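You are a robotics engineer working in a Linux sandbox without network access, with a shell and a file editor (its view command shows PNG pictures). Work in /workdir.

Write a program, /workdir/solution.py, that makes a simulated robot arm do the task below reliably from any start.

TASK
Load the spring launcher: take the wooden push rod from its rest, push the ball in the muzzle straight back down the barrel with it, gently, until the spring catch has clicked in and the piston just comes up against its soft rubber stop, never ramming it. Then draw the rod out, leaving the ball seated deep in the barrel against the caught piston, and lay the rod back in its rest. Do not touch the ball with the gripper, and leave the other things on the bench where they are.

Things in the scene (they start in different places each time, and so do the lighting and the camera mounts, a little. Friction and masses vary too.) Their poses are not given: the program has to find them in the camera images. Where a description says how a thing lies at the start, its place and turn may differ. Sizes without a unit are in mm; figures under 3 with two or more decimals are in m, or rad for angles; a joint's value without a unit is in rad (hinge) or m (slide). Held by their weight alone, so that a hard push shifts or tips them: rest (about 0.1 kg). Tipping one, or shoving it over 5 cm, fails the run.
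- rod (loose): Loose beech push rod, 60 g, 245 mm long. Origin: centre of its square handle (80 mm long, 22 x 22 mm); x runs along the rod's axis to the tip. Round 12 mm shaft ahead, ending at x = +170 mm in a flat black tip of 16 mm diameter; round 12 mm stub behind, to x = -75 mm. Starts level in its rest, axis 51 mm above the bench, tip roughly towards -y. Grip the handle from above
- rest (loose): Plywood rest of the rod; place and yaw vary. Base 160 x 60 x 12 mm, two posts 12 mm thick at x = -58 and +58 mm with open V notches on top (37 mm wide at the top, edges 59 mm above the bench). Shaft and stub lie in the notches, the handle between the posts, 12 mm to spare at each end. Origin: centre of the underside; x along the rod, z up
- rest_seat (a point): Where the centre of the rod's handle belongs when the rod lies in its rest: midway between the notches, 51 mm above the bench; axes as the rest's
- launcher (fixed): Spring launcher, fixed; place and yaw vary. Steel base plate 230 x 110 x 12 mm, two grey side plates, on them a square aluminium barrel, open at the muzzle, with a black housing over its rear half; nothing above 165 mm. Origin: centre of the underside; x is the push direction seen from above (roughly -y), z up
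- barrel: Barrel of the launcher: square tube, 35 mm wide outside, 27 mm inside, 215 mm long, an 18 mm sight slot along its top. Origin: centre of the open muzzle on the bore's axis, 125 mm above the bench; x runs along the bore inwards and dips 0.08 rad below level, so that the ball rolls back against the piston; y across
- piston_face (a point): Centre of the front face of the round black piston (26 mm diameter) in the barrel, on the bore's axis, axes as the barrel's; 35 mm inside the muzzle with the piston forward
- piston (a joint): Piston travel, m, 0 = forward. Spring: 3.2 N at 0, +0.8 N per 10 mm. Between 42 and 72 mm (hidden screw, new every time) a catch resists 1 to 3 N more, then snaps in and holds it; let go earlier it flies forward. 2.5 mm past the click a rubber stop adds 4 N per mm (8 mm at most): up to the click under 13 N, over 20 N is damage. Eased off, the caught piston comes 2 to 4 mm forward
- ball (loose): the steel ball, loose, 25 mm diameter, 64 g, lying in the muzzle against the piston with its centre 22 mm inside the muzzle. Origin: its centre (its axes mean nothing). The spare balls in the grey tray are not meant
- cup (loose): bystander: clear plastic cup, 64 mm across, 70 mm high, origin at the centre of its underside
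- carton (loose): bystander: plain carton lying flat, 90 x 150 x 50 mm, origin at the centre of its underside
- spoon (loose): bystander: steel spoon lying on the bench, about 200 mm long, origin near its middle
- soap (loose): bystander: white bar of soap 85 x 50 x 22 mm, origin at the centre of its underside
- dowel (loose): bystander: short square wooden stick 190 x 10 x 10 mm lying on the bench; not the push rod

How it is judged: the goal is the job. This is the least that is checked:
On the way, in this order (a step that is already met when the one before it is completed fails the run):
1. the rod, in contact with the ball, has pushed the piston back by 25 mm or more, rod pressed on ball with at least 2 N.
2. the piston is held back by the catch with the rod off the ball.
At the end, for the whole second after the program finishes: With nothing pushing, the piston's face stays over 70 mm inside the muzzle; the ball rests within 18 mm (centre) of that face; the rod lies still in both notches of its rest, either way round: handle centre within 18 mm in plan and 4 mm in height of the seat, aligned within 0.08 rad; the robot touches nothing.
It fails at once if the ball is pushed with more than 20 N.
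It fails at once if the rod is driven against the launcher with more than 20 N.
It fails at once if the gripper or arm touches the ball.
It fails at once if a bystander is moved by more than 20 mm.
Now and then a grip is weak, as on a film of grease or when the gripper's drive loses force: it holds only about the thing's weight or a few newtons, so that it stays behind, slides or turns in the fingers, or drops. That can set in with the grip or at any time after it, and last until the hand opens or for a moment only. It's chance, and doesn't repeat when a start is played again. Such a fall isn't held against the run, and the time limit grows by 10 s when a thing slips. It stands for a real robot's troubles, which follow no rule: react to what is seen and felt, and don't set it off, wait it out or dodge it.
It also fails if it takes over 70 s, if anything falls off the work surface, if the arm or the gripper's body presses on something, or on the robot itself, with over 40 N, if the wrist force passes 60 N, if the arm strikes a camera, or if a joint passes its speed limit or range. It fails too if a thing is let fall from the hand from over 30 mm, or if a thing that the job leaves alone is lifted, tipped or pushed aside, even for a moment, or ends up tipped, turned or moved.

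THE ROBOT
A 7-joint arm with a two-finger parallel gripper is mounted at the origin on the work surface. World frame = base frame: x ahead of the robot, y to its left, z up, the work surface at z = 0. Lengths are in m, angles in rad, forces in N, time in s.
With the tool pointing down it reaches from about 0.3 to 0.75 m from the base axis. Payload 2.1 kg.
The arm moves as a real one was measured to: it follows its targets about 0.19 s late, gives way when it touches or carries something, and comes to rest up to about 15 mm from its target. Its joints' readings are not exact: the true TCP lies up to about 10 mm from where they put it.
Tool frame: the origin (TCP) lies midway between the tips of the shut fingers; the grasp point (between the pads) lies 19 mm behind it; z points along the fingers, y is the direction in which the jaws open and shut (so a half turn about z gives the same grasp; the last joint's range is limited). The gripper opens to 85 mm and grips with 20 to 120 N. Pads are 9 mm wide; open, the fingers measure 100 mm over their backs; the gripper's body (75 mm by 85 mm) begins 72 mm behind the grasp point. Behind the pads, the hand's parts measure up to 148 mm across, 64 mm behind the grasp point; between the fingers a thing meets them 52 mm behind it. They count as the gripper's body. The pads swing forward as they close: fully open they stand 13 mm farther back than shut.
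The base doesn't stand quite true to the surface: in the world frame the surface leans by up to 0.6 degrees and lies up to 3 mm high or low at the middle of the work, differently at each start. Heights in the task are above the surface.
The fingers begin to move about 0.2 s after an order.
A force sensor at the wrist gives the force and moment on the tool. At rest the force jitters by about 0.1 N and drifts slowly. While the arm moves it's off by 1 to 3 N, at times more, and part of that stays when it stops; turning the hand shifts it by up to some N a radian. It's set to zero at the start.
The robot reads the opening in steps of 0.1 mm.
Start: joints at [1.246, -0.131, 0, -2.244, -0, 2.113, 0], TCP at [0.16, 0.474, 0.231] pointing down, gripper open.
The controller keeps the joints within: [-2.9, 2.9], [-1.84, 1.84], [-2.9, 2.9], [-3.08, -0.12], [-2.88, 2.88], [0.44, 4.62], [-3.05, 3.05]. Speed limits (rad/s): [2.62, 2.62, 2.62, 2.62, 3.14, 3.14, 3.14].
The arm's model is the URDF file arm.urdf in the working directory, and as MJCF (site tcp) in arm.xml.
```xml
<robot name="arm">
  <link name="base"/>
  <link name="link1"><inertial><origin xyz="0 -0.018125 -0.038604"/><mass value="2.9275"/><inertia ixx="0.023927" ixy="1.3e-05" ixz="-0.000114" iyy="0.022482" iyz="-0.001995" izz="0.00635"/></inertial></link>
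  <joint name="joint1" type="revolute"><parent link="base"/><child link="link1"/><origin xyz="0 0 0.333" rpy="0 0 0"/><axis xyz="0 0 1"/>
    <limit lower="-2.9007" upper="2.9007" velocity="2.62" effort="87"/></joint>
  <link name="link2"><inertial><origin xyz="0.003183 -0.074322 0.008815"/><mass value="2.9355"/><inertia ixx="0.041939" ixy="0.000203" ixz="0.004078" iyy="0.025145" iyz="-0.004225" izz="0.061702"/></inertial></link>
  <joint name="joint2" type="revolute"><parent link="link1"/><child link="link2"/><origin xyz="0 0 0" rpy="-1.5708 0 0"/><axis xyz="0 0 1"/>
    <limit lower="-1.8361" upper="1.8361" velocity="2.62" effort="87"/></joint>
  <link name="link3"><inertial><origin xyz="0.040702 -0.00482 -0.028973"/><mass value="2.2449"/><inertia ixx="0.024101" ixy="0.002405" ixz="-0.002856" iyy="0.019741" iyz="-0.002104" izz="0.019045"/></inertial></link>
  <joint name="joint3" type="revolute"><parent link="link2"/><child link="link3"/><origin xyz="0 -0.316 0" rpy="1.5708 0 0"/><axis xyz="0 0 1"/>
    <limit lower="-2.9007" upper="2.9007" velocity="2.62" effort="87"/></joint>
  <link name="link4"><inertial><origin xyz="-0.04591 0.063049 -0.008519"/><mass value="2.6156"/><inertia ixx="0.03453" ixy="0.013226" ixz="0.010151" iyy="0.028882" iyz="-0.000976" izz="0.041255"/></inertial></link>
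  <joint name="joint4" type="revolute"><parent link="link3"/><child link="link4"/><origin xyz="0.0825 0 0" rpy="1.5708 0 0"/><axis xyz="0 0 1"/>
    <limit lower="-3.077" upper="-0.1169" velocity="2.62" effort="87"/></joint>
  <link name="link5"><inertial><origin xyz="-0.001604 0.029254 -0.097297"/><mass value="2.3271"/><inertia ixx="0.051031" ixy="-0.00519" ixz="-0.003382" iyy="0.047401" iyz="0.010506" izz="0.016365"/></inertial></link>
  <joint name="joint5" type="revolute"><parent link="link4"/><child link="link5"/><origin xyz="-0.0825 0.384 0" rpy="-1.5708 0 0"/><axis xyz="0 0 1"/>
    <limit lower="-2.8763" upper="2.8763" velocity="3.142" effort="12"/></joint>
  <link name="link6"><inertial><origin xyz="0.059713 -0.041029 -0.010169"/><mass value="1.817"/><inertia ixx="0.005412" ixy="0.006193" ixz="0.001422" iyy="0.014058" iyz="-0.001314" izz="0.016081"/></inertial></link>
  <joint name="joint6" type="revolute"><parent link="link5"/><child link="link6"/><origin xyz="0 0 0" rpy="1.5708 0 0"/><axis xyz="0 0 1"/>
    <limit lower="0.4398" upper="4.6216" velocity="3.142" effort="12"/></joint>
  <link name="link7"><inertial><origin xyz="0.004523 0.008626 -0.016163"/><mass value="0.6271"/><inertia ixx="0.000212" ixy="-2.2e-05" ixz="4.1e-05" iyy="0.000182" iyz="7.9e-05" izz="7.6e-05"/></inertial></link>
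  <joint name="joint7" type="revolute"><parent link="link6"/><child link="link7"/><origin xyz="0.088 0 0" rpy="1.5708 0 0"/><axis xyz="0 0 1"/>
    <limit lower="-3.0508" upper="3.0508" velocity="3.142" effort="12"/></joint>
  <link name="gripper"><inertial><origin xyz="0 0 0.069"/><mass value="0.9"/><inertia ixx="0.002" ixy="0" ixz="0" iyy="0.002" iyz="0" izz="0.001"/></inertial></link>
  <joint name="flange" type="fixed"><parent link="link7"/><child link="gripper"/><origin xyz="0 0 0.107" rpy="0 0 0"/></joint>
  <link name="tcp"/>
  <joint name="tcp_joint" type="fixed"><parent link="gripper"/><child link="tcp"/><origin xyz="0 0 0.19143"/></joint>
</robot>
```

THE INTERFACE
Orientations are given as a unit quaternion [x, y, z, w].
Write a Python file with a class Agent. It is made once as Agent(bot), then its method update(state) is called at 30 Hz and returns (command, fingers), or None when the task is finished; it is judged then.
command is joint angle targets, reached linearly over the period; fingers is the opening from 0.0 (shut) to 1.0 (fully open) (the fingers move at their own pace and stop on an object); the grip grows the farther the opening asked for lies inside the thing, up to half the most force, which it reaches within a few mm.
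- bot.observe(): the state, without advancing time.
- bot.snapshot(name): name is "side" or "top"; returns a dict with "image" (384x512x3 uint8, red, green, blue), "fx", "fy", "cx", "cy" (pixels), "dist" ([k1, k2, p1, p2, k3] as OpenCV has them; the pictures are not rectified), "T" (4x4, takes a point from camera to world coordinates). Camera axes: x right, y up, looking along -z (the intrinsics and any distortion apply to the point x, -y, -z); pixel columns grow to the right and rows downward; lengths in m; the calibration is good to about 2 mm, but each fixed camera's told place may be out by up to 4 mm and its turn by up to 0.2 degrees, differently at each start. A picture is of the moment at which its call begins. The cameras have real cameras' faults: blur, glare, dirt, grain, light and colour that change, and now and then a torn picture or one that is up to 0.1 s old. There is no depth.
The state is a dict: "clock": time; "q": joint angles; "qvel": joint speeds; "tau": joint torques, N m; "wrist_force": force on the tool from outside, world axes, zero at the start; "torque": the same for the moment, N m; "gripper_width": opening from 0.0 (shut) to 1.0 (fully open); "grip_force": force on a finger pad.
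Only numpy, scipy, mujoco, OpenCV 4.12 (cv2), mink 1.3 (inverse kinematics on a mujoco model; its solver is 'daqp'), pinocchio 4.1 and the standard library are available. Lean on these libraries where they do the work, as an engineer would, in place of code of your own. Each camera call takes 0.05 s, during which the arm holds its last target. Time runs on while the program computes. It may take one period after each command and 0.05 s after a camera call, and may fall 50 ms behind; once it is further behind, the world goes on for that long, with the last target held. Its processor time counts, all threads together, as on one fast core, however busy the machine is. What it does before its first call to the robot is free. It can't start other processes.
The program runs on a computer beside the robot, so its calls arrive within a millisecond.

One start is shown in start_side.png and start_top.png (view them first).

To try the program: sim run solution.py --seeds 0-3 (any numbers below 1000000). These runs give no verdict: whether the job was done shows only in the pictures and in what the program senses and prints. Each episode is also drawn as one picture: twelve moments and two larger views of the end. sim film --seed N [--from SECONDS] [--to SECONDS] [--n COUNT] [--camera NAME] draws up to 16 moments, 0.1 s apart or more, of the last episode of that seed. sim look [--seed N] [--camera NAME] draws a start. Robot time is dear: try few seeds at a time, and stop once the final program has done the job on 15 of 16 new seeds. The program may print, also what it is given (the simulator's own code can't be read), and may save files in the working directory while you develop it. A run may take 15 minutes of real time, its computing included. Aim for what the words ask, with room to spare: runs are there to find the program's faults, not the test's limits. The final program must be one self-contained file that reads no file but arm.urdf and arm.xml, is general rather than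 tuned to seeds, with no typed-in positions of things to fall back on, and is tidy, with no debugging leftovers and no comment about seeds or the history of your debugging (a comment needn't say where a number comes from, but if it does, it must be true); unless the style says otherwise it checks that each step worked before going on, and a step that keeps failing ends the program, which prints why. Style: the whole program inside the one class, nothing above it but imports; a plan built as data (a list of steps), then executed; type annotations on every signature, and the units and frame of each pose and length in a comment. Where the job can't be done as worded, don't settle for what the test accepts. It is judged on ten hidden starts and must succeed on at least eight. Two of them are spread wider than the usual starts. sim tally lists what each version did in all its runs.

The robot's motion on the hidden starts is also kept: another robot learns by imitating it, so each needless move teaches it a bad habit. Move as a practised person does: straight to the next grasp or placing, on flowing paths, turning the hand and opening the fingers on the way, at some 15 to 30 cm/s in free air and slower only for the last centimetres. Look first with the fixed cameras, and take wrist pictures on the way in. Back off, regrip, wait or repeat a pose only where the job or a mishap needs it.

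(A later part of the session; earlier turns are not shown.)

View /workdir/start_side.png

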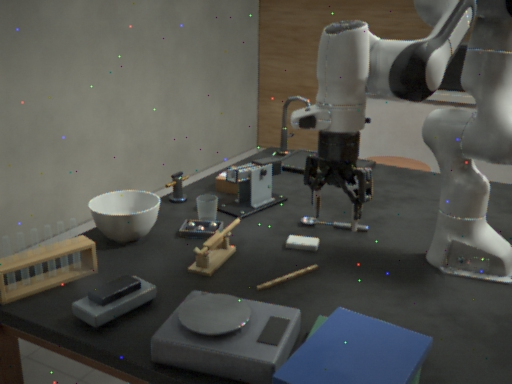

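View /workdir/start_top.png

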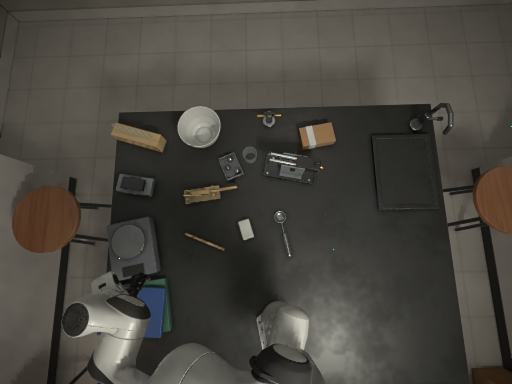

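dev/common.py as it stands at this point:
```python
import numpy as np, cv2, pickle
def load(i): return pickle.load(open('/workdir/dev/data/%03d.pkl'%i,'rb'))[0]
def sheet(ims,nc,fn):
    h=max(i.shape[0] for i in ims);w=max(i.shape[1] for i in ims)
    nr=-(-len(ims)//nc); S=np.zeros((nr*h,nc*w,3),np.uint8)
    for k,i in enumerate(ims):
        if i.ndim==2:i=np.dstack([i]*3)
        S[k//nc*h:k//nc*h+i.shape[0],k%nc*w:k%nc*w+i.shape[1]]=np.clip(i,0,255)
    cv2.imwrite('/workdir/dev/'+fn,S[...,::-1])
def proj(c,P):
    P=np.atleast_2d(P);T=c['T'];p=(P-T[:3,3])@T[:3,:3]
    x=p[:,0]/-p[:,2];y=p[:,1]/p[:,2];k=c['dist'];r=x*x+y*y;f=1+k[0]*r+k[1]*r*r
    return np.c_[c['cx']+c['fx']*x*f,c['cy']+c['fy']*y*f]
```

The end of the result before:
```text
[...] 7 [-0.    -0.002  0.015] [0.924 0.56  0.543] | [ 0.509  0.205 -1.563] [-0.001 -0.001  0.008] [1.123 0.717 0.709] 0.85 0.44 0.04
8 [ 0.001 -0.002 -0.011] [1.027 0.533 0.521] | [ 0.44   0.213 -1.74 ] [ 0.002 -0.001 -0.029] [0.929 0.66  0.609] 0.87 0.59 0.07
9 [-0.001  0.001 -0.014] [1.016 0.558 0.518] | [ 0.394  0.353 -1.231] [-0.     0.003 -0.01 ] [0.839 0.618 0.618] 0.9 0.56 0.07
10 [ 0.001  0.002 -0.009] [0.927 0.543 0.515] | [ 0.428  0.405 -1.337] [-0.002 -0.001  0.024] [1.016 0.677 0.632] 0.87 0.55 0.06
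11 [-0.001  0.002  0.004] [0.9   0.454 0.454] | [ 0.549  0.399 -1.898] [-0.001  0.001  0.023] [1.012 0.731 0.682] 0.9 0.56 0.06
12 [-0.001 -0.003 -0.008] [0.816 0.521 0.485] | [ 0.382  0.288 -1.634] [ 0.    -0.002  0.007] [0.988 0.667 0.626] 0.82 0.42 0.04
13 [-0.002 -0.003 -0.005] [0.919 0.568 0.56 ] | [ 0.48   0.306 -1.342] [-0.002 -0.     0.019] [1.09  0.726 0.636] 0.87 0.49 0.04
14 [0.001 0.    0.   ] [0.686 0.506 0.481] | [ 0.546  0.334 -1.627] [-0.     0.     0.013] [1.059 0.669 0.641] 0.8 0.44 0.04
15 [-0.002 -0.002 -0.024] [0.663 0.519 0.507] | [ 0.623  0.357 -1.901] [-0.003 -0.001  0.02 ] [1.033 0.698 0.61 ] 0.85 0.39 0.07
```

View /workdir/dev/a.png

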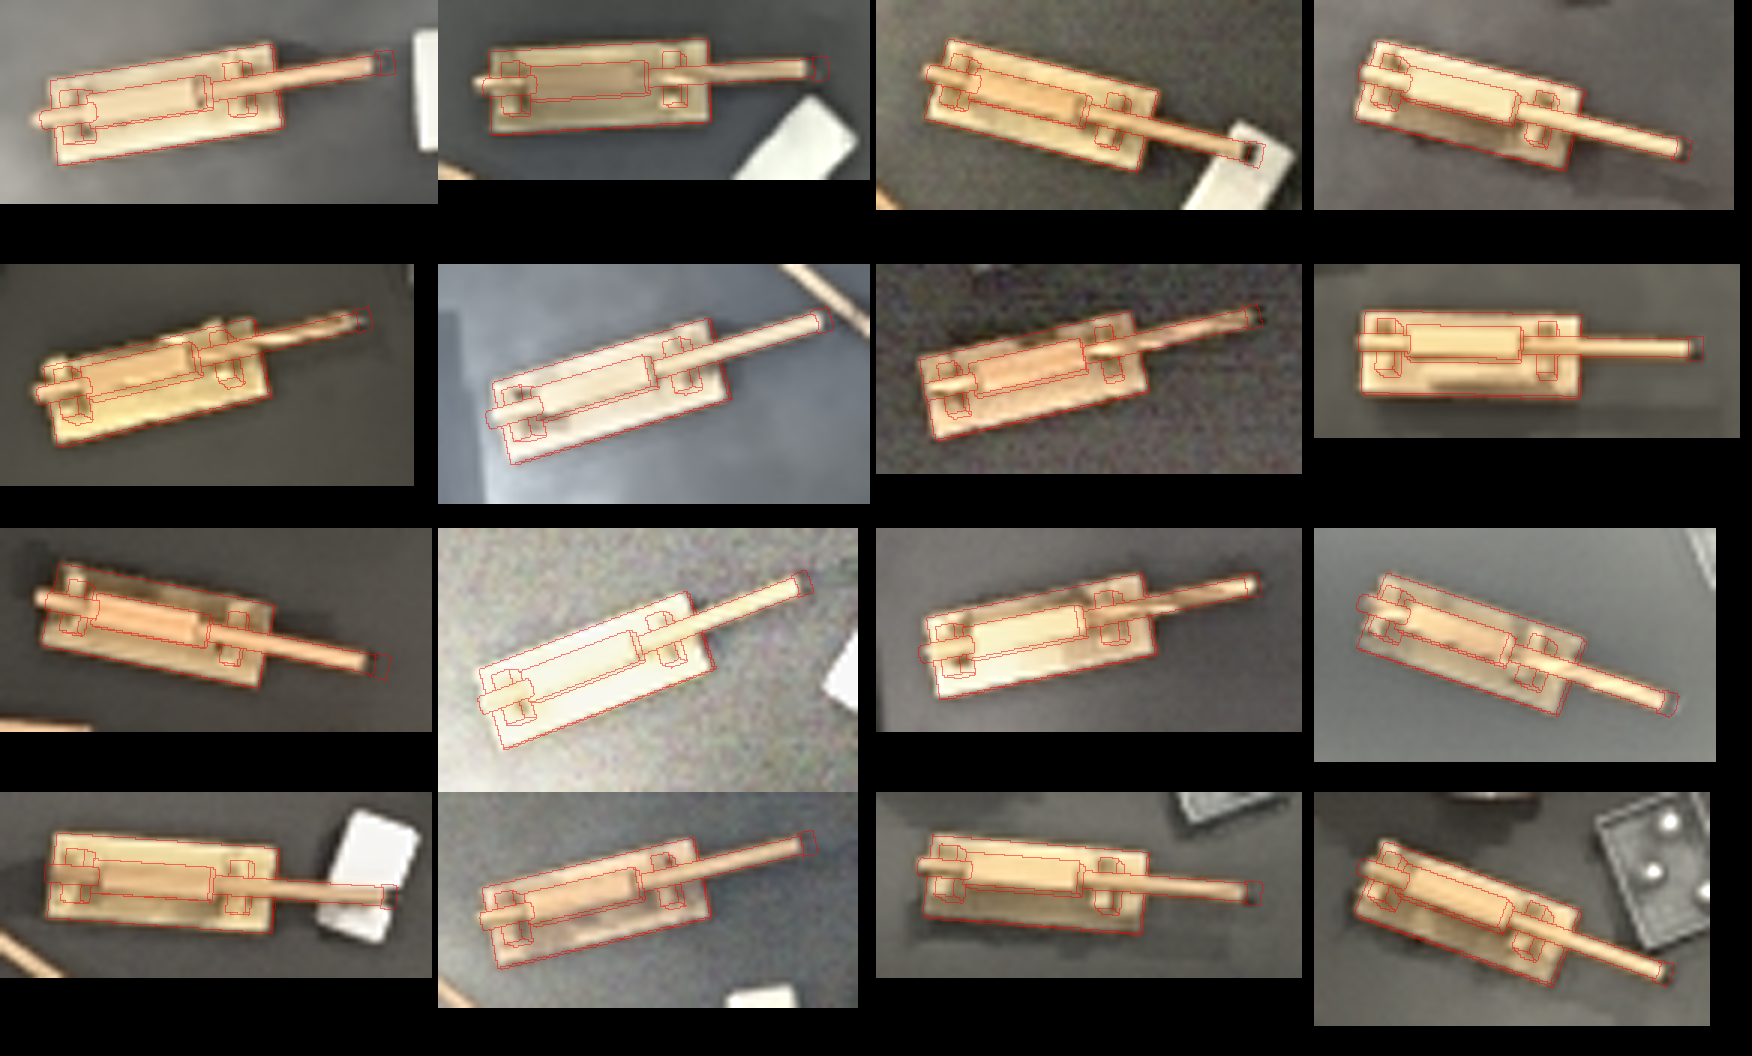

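```bash
cd /workdir/dev; cat > ident.py <<'E'
import numpy as np, pickle, mujoco, mink
from scipy.spatial.transform import Rotation as Rot
class Agent:
    def __init__(s,bot):
        s.m=mujoco.MjModel.from_xml_path('arm.xml');s.c=mink.Configuration(s.m)
        s.t=mink.FrameTask('tcp','site',1,1,lm_damping=0);s.bot=bot;s.log=[];s.pics=[];s.g=None
    def ik(s,p,R):
        s.t.set_target(mink.SE3.from_rotation_and_translation(mink.SO3.from_matrix(R),p))
        for _ in range(3): s.c.integrate_inplace(mink.solve_ik(s.c,[s.t],1,'daqp',1e-6),1)
        return s.c.q.copy()
    def go(s,p,yaw,T,hold,lin=False):
        p0=s.p;y0=s.yaw;n=int(T*30);p=np.array(p)
        for k in range(1,n+int(hold*30)+1):
            u=min(k/n,1);u=u if lin else u**3*(10-15*u+6*u*u)
            s.p=p0+(p-p0)*u;s.yaw=y0+(yaw-y0)*u
            yield s.ik(s.p,Rot.from_euler('ZX',[s.yaw,np.pi]).as_matrix())
    def pic(s): s.pics.append((s.st,s.bot.snapshot('top'),s.bot.snapshot('side')))
    def run(s):
        s.c.update(s.st['q']);T=s.c.get_transform_frame_to_world('tcp','site').as_matrix();print(T.round(3))
        s.p=T[:3,3];s.yaw=np.arctan2(T[1,0],T[0,0]);s.w=1.
        r=np.load('/workdir/dev/r1.npy')[0];y=r[2]+np.pi
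        s.pic();s.w=.7
        yield from s.go([r[0],r[1]-.015,.13],y,2,1.2);s.pic()
        yield from s.go([r[0],r[1]-.015,.085],y,1,1);s.pic()
        yield from s.go([r[0],r[1]-.015,.13],y,1,1);s.w=.3
        yield from s.go([.55,.05,.14],1.4,2,1.2);s.pic()
        for d in ([0,-.06,0],[0,.06,0],[.02,0,0],[-.02,0,0],[0,0,.02],[0,0,-.02]):
            yield from s.go(s.p+d,s.yaw,2,.6,True)
        yield from s.go([.45,.3,.2],1.9,1.5,1.2)
    def update(s,st):
        s.st=st
        if s.g is None:s.g=s.run()
        q=next(s.g,None)
        if q is None: pickle.dump((s.log,s.pics),open('/workdir/dev/ident.pkl','wb'));return None
        s.log.append((st,q));return q,s.w
E
cd ..; sim run dev/ident.py --seeds 0-0; cd dev
cat >> common.py <<'E'
def plot(series,fn,W=1800,H=200):
    ims=[];cols=[(220,0,0),(0,150,0),(0,0,230),(200,140,0),(160,0,160),(0,160,160),(0,0,0)]
    for name,t,Y in series:
        Y=np.array(Y,float).reshape(len(t),-1);t=np.array(t);im=np.full((H,W,3),255,np.uint8);lo,hi=np.nanmin(Y),np.nanmax(Y)+1e-9
        X=lambda t_:(t_-t[0])/(t[-1]-t[0])*(W-70)+60;Z=lambda y:H-10-(y-lo)/(hi-lo)*(H-25)
        for s in range(int(t[0])+1,int(t[-1])+1): cv2.line(im,(int(X(s)),0),(int(X(s)),H),(230,230,230));cv2.putText(im,str(s),(int(X(s)),H-1),0,.35,(0,0,0))
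        st=10**np.floor(np.log10((hi-lo)/2));st*=2 if (hi-lo)/st>10 else 1
        for y in np.arange(np.ceil(lo/st)*st,hi,st): cv2.line(im,(55,int(Z(y))),(W,int(Z(y))),(225,225,225) if abs(y)>1e-9 else (150,150,150));cv2.putText(im,'%.3g'%round(y,6),(0,int(Z(y))),0,.4,(0,0,0))
        for k in range(Y.shape[1]): cv2.polylines(im,[(np.c_[X(t),Z(Y[:,k])]*16).astype(np.int32)],False,cols[k%7],1,cv2.LINE_AA,4)
        cv2.putText(im,name,(70,12),0,.5,(0,0,0));ims.append(im)
    sheet(ims,1,fn)
import mujoco
_m=mujoco.MjModel.from_xml_path('/workdir/arm.xml');_d=mujoco.MjData(_m)
def fk(q):
    _d.qpos[:]=q;mujoco.mj_kinematics(_m,_d);T=np.eye(4);T[:3,:3]=_d.site_xmat[0].reshape(3,3);T[:3,3]=_d.site_xpos[0];return T
E
python -c "
from common import *
L,P=pickle.load(open('ident.pkl','rb'))
t=[s['clock'] for s,c in L];q=np.array([s['q'] for s,c in L]);c=np.array([c for s,c in L]);v=np.array([s['qvel'] for s,c in L])
p=np.array([fk(x)[:3,3] for x in q]);pc=np.array([fk(x)[:3,3] for x in c])
plot([('cart err',t,((pc-p)*1e3).clip(-20,20))]+[('j%d err mrad, vel*.19, cmdvel'%(j+1),t,np.c_[(c-q)[:,j]*1e3,v[:,j]*190,np.gradient(c[:,j],t)*190].clip(-30,30)) for j in range(7)]+[('F',t,[s['wrist_force'] for s,c in L]),('M',t,[s['torque'] for s,c in L])],'a.png',H=180)
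sheet([cv2.resize(p[k]['image'][60:340,100:420],None,fx=2,fy=2,interpolation=cv2.INTER_CUBIC) for k in (1,2) for p in P[1:]],3,'b.png')
"
```

View /workdir/dev/a.png

View /workdir/dev/b.png

```text
seed 0: ran (30.4 s)
  peaks (forces smoothed over 0.04 s; joint_speed as a share of its limit): {'wrist_N': 1.22, 'joint_speed': 0.3}
  printed:
    [[ 0.319  0.948 -0.     0.159]
     [ 0.948 -0.319 -0.001  0.474]
     [-0.001 -0.    -1.     0.231]
     [ 0.     0.     0.     1.   ]]
seed 0 drawn, picture: /workdir/pics/film_17_0.png
1 run
```

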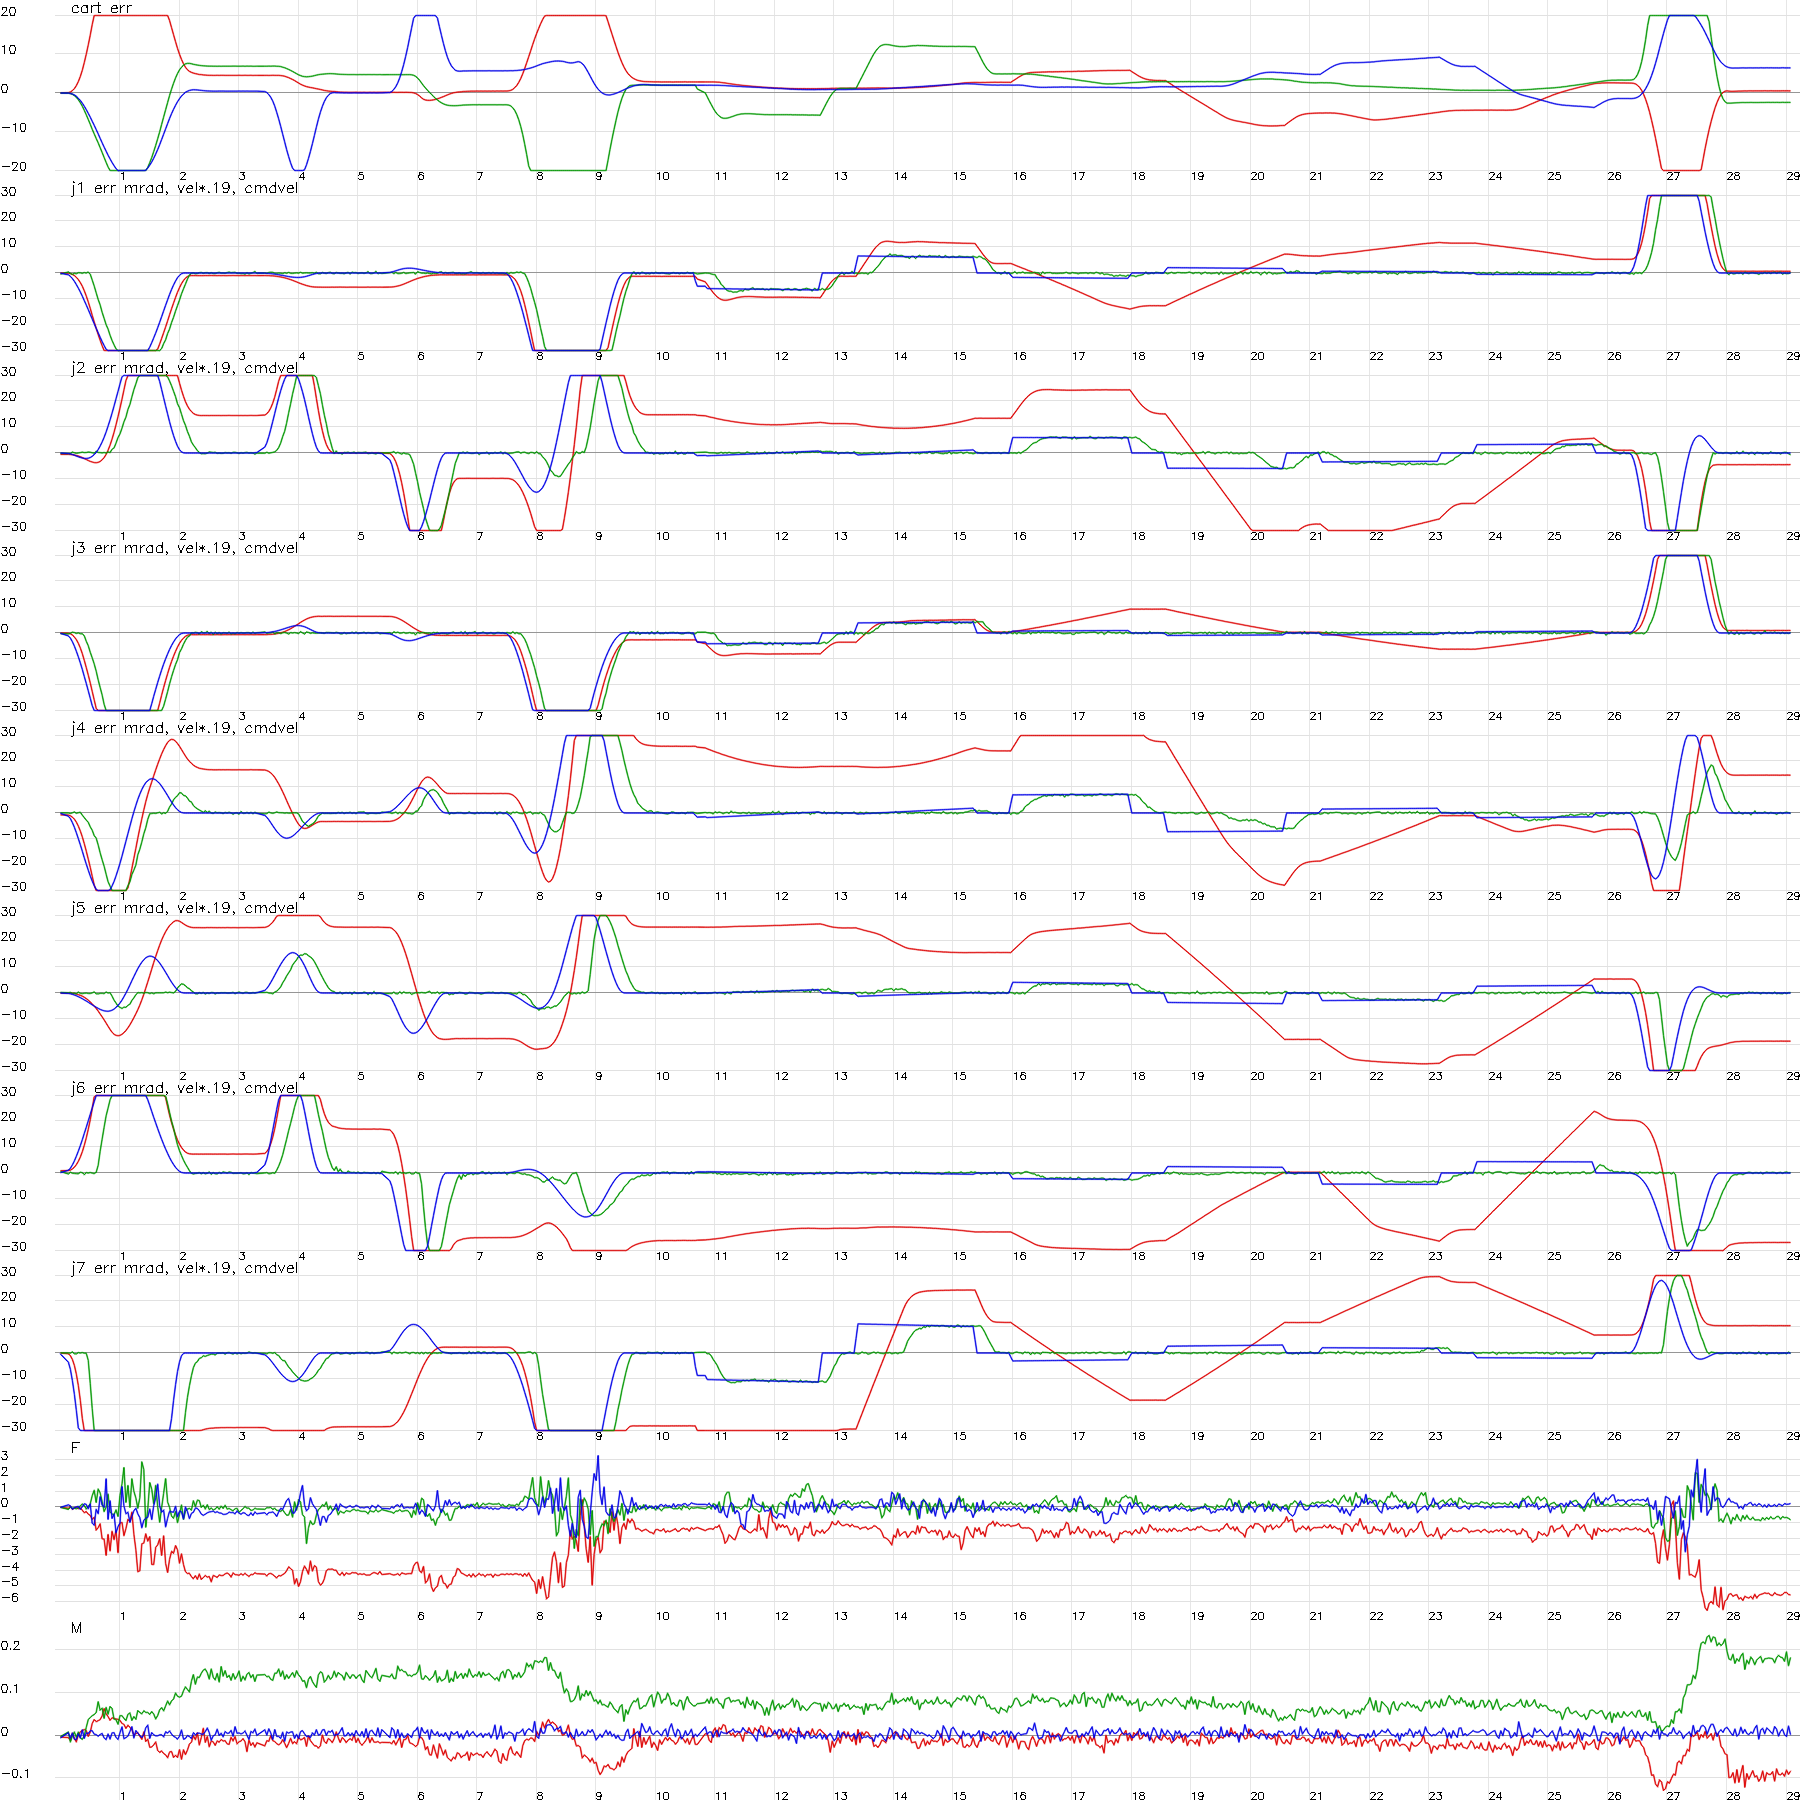

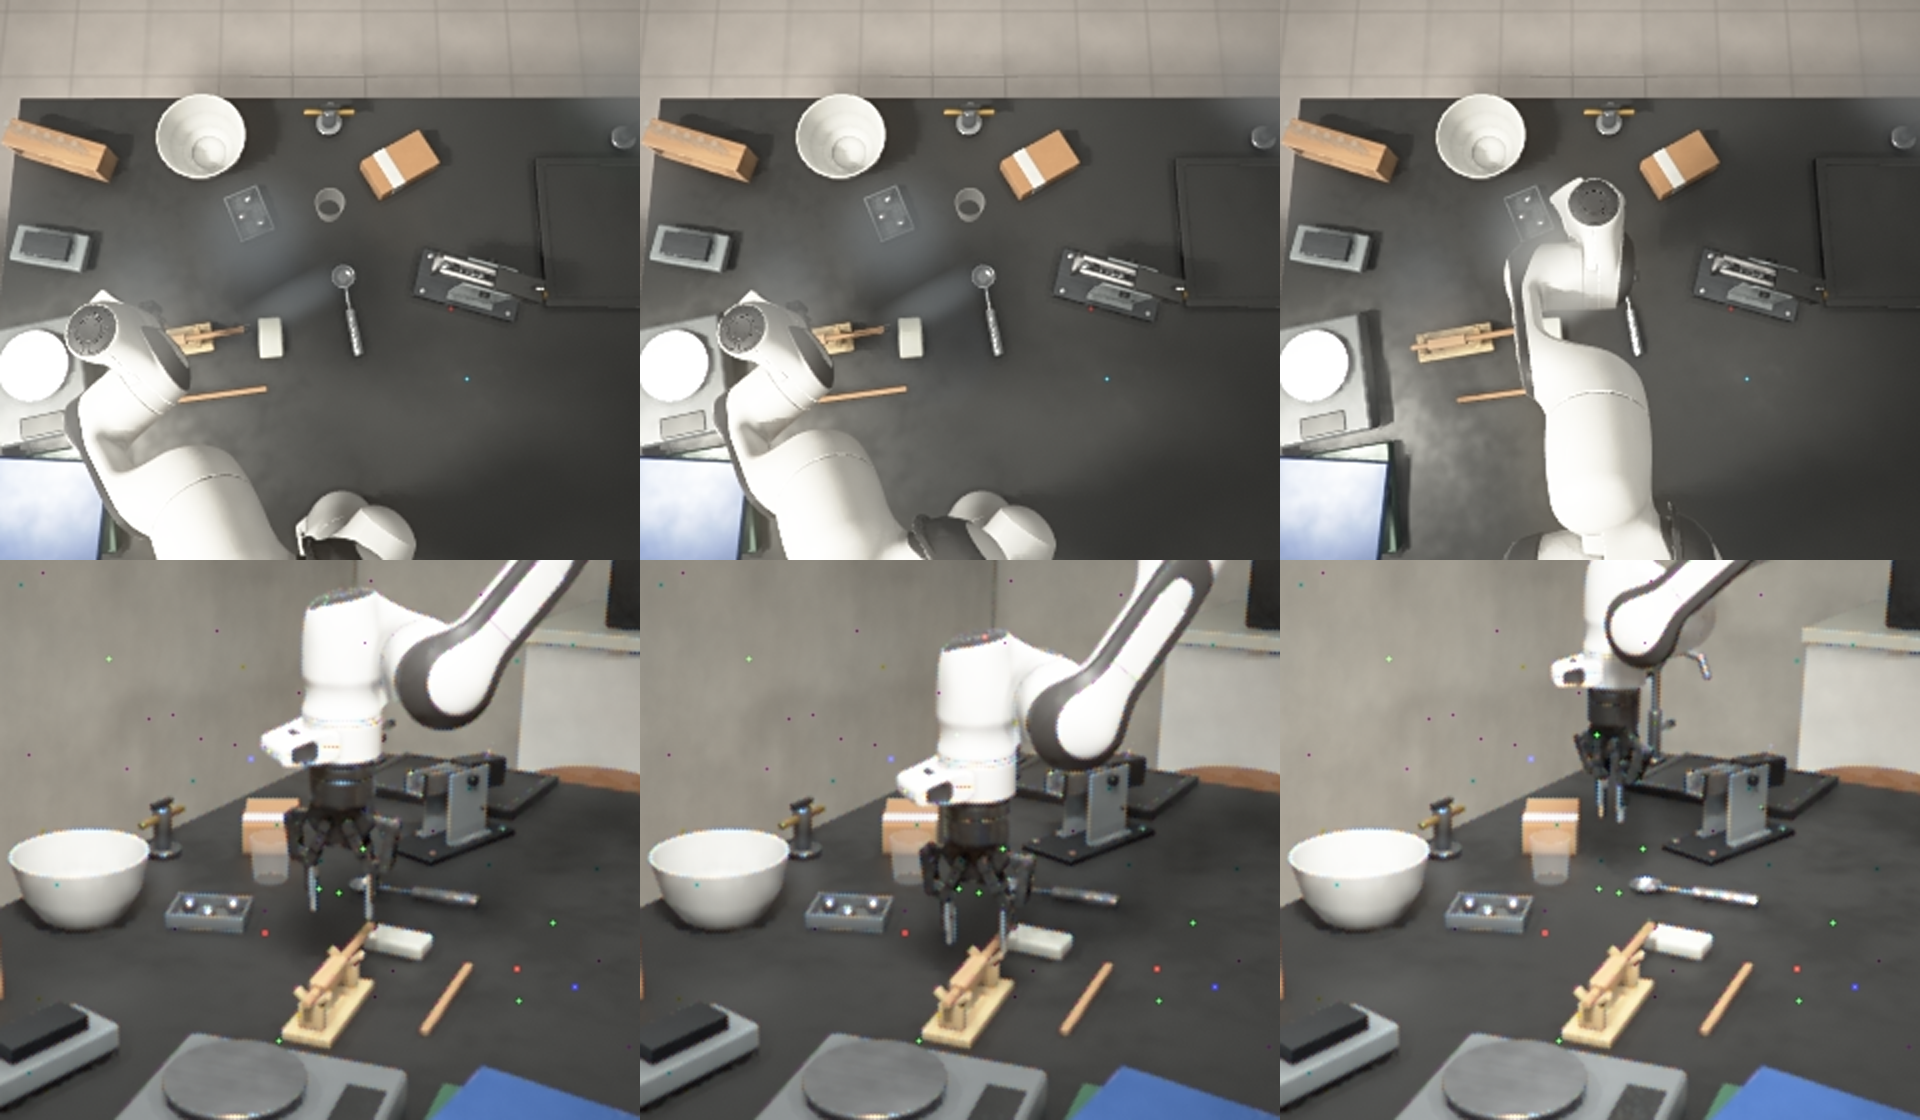

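```bash
cd /workdir/dev; cat > id2.py <<'E'
from common import *
from common import _m as m,_d as d
np.set_printoptions(precision=3,suppress=True,linewidth=200)
L,P=pickle.load(open('ident.pkl','rb'))
t=np.array([s['clock'] for s,c in L]);q=np.array([s['q'] for s,c in L]);c=np.array([c for s,c in L]);v=np.array([s['qvel'] for s,c in L]);tau=np.array([s['tau'] for s,c in L])
print(np.unique(np.diff(t).round(3),return_counts=True))
acc=np.gradient(v,t,axis=0);G=[];JJ=[];Ma=[]
for i in range(len(t)):
    d.qpos[:]=q[i];d.qvel[:]=v[i];mujoco.mj_forward(m,d);G.append(d.qfrc_bias.copy())
    r=np.zeros(7);mujoco.mj_mulM(m,d,r,acc[i]);Ma.append(r)
    jp=np.zeros((3,7));jr=np.zeros((3,7));mujoco.mj_jacSite(m,d,jp,jr,0);JJ.append((jp,jr))
G=np.array(G);Ma=np.array(Ma);u=tau-G
plot([('j%d tau-g, vel'%(j+1),t,np.c_[u[:,j],np.tanh(v[:,j]/.005)*.5]) for j in range(7)],'a.png')
for off in (0,.1,.19143,.29843):
 for lag in (1,1.5,2,3):
  cc=np.array([np.interp(t-lag/30,t,c[:,j]) for j in range(7)]).T
  A=[]
  for i in range(len(t)):
    e=cc[i]-q[i];jp,jr=JJ[i];z=fk(q[i])[:3,2];jp=jp+np.cross(jr.T,-off*z).T
    A.append(np.c_[np.diag(e),jp.T@jp@e,jr.T@jr@e,-np.diag(v[i]),-jp.T@jp@v[i],-jr.T@jr@v[i],np.eye(7)])
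  A=np.concatenate(A);x=np.linalg.lstsq(A,u.ravel(),rcond=None)[0];print(off,lag,(u.ravel()-A@x).reshape(-1,7).std(0),x[:18].round(1))
E
python id2.py
```

View /workdir/dev/a.png

```text
(array([0.033, 0.133]), array([856,   4]))
0 1 [0.178 0.22  0.19  0.219 0.115 0.135 0.14 ] [ 62.7  42.8  49.   25.6  37.5  28.9  15.4 148.7  -4.7  13.8   9.5  11.3   6.2   5.5   5.1   2.5  15.   -1.1]
0 1.5 [0.175 0.191 0.197 0.211 0.105 0.131 0.137] [ 65.5  44.1  49.9  24.8  37.6  29.3  15.6 167.   -4.6  13.3   9.5  10.7   5.8   5.2   4.9   2.3  15.7  -1. ]
0 2 [0.178 0.165 0.211 0.208 0.097 0.133 0.135] [ 68.6  45.2  50.4  23.8  37.6  29.5  15.8 187.   -4.4  12.8   9.5   9.9   5.4   4.8   4.6   2.1  16.1  -1. ]
0 3 [0.206 0.141 0.252 0.219 0.09  0.146 0.133] [ 73.8  47.   49.4  21.7  37.5  29.7  15.8 220.8  -3.9  11.1   9.    8.    4.5   3.9   3.9   1.6  14.3  -0.8]
0.1 1 [0.166 0.183 0.142 0.162 0.099 0.109 0.103] [ 50.6  38.4  41.   26.2  37.2  28.5  13.7 197.6   0.6  12.6   9.2  10.8   7.    5.7   4.8   2.3  20.9   0. ]
0.1 1.5 [0.151 0.149 0.134 0.141 0.081 0.099 0.093] [ 52.4  39.   42.4  25.3  37.2  28.7  13.7 226.1   1.7  11.9   9.2  10.2   6.6   5.3   4.5   2.1  22.7   0.2]
0.1 2 [0.137 0.114 0.131 0.125 0.066 0.095 0.084] [ 54.5  39.4  43.9  24.1  37.   28.7  13.5 259.2   3.1  11.1   9.1   9.4   6.2   4.9   4.2   1.9  24.5   0.3]
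0.1 3 [0.138 0.075 0.152 0.127 0.054 0.111 0.071] [ 58.3  39.7  45.6  21.1  36.6  28.3  12.9 321.9   5.8   9.2   8.7   7.5   5.1   3.9   3.5   1.5  24.5   0.5]
0.19143 1 [0.147 0.162 0.126 0.135 0.112 0.093 0.072] [ 40.5  33.3  40.4  29.2  36.5  26.6  12.1 230.2   5.7  10.7   8.2  10.7   7.8   6.1   4.    2.1  25.9   1.1]
0.19143 1.5 [0.122 0.127 0.106 0.102 0.085 0.07  0.056] [ 40.7  32.9  42.9  28.6  36.3  26.4  11.7 267.1   7.8   9.8   8.1  10.    7.5   5.6   3.7   1.9  28.7   1.4]
0.19143 2 [0.09  0.088 0.081 0.068 0.055 0.046 0.037] [ 40.7  32.   46.   27.6  35.9  25.9  11.2 311.8  10.3   8.6   8.    9.2   7.1   5.    3.3   1.7  31.8   1.6]
0.19143 3 [0.051 0.047 0.05  0.057 0.013 0.014 0.01 ] [ 40.4  29.8  51.9  24.9  34.9  24.7   9.9 402.   15.5   6.    7.5   7.    6.    3.7   2.5   1.3  34.2   1.9]
0.29843 1 [0.144 0.19  0.146 0.145 0.177 0.161 0.062] [ 36.9  28.6  51.8  34.8  35.3  23.1  11.3 226.3   8.    7.9   6.4  10.4   8.3   6.4   3.    2.   28.9   1.6]
0.29843 1.5 [0.135 0.167 0.136 0.118 0.151 0.16  0.046] [ 36.   27.5  56.7  35.2  34.9  22.3  10.8 261.   10.5   7.    6.3  10.1   8.1   5.8   2.5   1.8  31.    2. ]
0.29843 2 [0.136 0.147 0.13  0.094 0.123 0.163 0.031] [ 34.8  26.   62.8  35.3  34.3  21.3  10.1 301.7  13.3   6.    6.2   9.7   7.9   5.    2.    1.6  33.1   2.3]
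0.29843 3 [0.182 0.134 0.156 0.093 0.079 0.176 0.033] [ 32.3  22.9  73.6  35.   32.9  19.1   8.6 376.4  18.5   3.8   5.8   8.    7.1   3.4   0.9   1.2  32.9   2.5]
```

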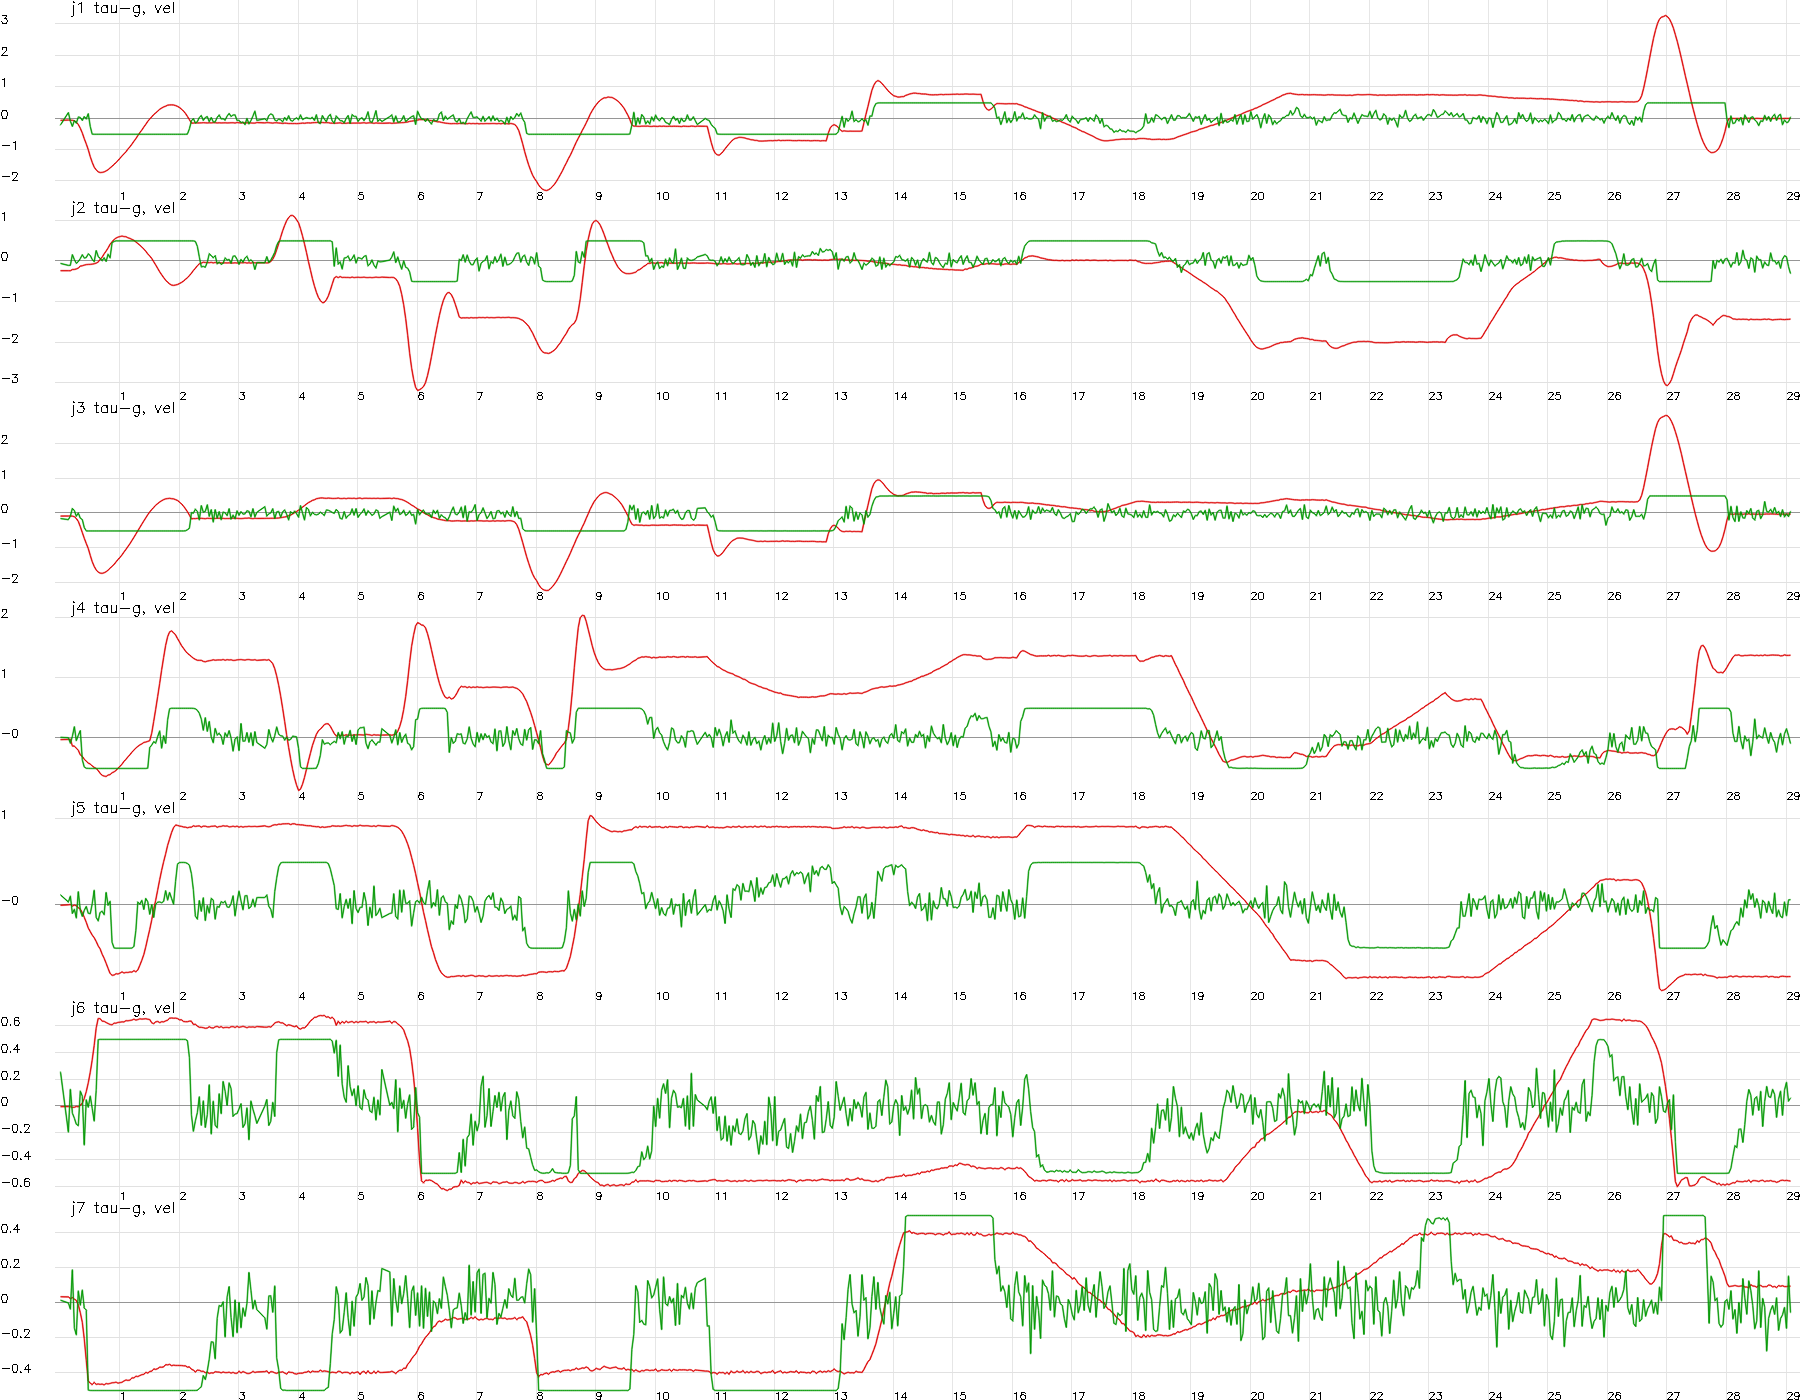

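```bash
cd /workdir/dev; cat >> id2.py <<'E'
print('---')
Kq=np.array([40,30,50,25,35,25,10.]);Dq=np.array([4,6,5,5,3,2,1.])
ok=np.array([np.all(np.diff(t[max(i-6,0):i+1])<.04) for i in range(len(t))])
for lag in (2.5,3,3.25,3.5,3.75,4):
  cc=np.array([np.interp(t-lag/30,t,c[:,j]) for j in range(7)]).T;A=[]
  for i in np.flatnonzero(ok):
    e=cc[i]-q[i];jp,jr=JJ[i];z=fk(q[i])[:3,2];jp=jp+np.cross(jr.T,-.19143*z).T
    A.append(np.c_[np.diag(e),jp.T@jp@e,jr.T@jr@e,-np.diag(v[i]),-jp.T@jp@v[i],-jr.T@jr@v[i],np.eye(7)])
  A=np.concatenate(A);x=np.linalg.lstsq(A,u[ok].ravel(),rcond=None)[0];print(lag,(u[ok].ravel()-A@x).reshape(-1,7).std(0),x.round(1))
for j in range(7):
  k=np.abs(v[:,j])>.01;A=np.c_[np.sign(v[k,j]),v[k,j],np.ones(k.sum()),Ma[k,j]];x=np.linalg.lstsq(A,u[k,j],rcond=None)[0];print(j,x,(u[k,j]-A@x).std())
E
python id2.py | sed -n '/---/,$p'
```

```text
---
2.5 [0.061 0.056 0.056 0.047 0.027 0.025 0.02 ] [ 40.7  31.1  48.9  26.4  35.4  25.4  10.6 355.2  12.8   7.4   7.8   8.2   6.6   4.4   2.9   1.5  33.3   1.8  -0.1  -0.2  -0.1  -0.1  -0.   -0.    0. ]
3 [0.048 0.047 0.046 0.057 0.013 0.014 0.01 ] [ 40.4  29.8  52.1  24.8  34.9  24.7   9.9 403.1  15.5   6.    7.5   7.    6.    3.7   2.5   1.3  34.3   1.9  -0.2  -0.1  -0.2  -0.1  -0.   -0.    0. ]
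3.25 [0.057 0.058 0.055 0.07  0.024 0.019 0.014] [ 40.3  29.2  53.2  24.1  34.6  24.4   9.6 422.2  16.6   5.3   7.4   6.3   5.7   3.3   2.2   1.2  33.6   1.9  -0.2  -0.1  -0.2  -0.1  -0.   -0.    0. ]
3.5 [0.074 0.074 0.071 0.086 0.036 0.026 0.021] [ 40.3  28.7  54.2  23.4  34.4  24.1   9.3 441.1  17.7   4.6   7.3   5.6   5.4   3.    2.    1.1  32.6   1.8  -0.2  -0.1  -0.2  -0.1  -0.   -0.    0. ]
3.75 [0.097 0.094 0.093 0.103 0.049 0.035 0.028] [ 40.3  28.2  55.1  22.6  34.1  23.8   9.  459.1  18.7   4.    7.1   4.9   5.1   2.7   1.8   1.1  31.2   1.8  -0.2  -0.1  -0.2  -0.2  -0.   -0.    0. ]
4 [0.125 0.117 0.12  0.122 0.062 0.043 0.036] [ 40.3  27.6  55.8  21.8  33.9  23.5   8.7 475.6  19.6   3.3   7.    4.1   4.8   2.3   1.6   1.   29.4   1.7  -0.2  -0.   -0.2  -0.2  -0.   -0.    0. ]
0 [0.683 0.853 0.101 0.994] 0.08957283611910605
1 [ 0.993  0.353 -0.972  0.995] 0.05498347771555182
2 [0.653 0.475 0.005 0.967] 0.134900287469269
3 [ 0.836 -0.016  0.538  0.92 ] 0.05777881162909443
4 [0.87  0.216 0.044 1.238] 0.014533111155369595
5 [ 0.595 -0.022  0.037  0.931] 0.009712089806385524
6 [ 0.387  0.021 -0.004  1.084] 0.012708546802075065
```

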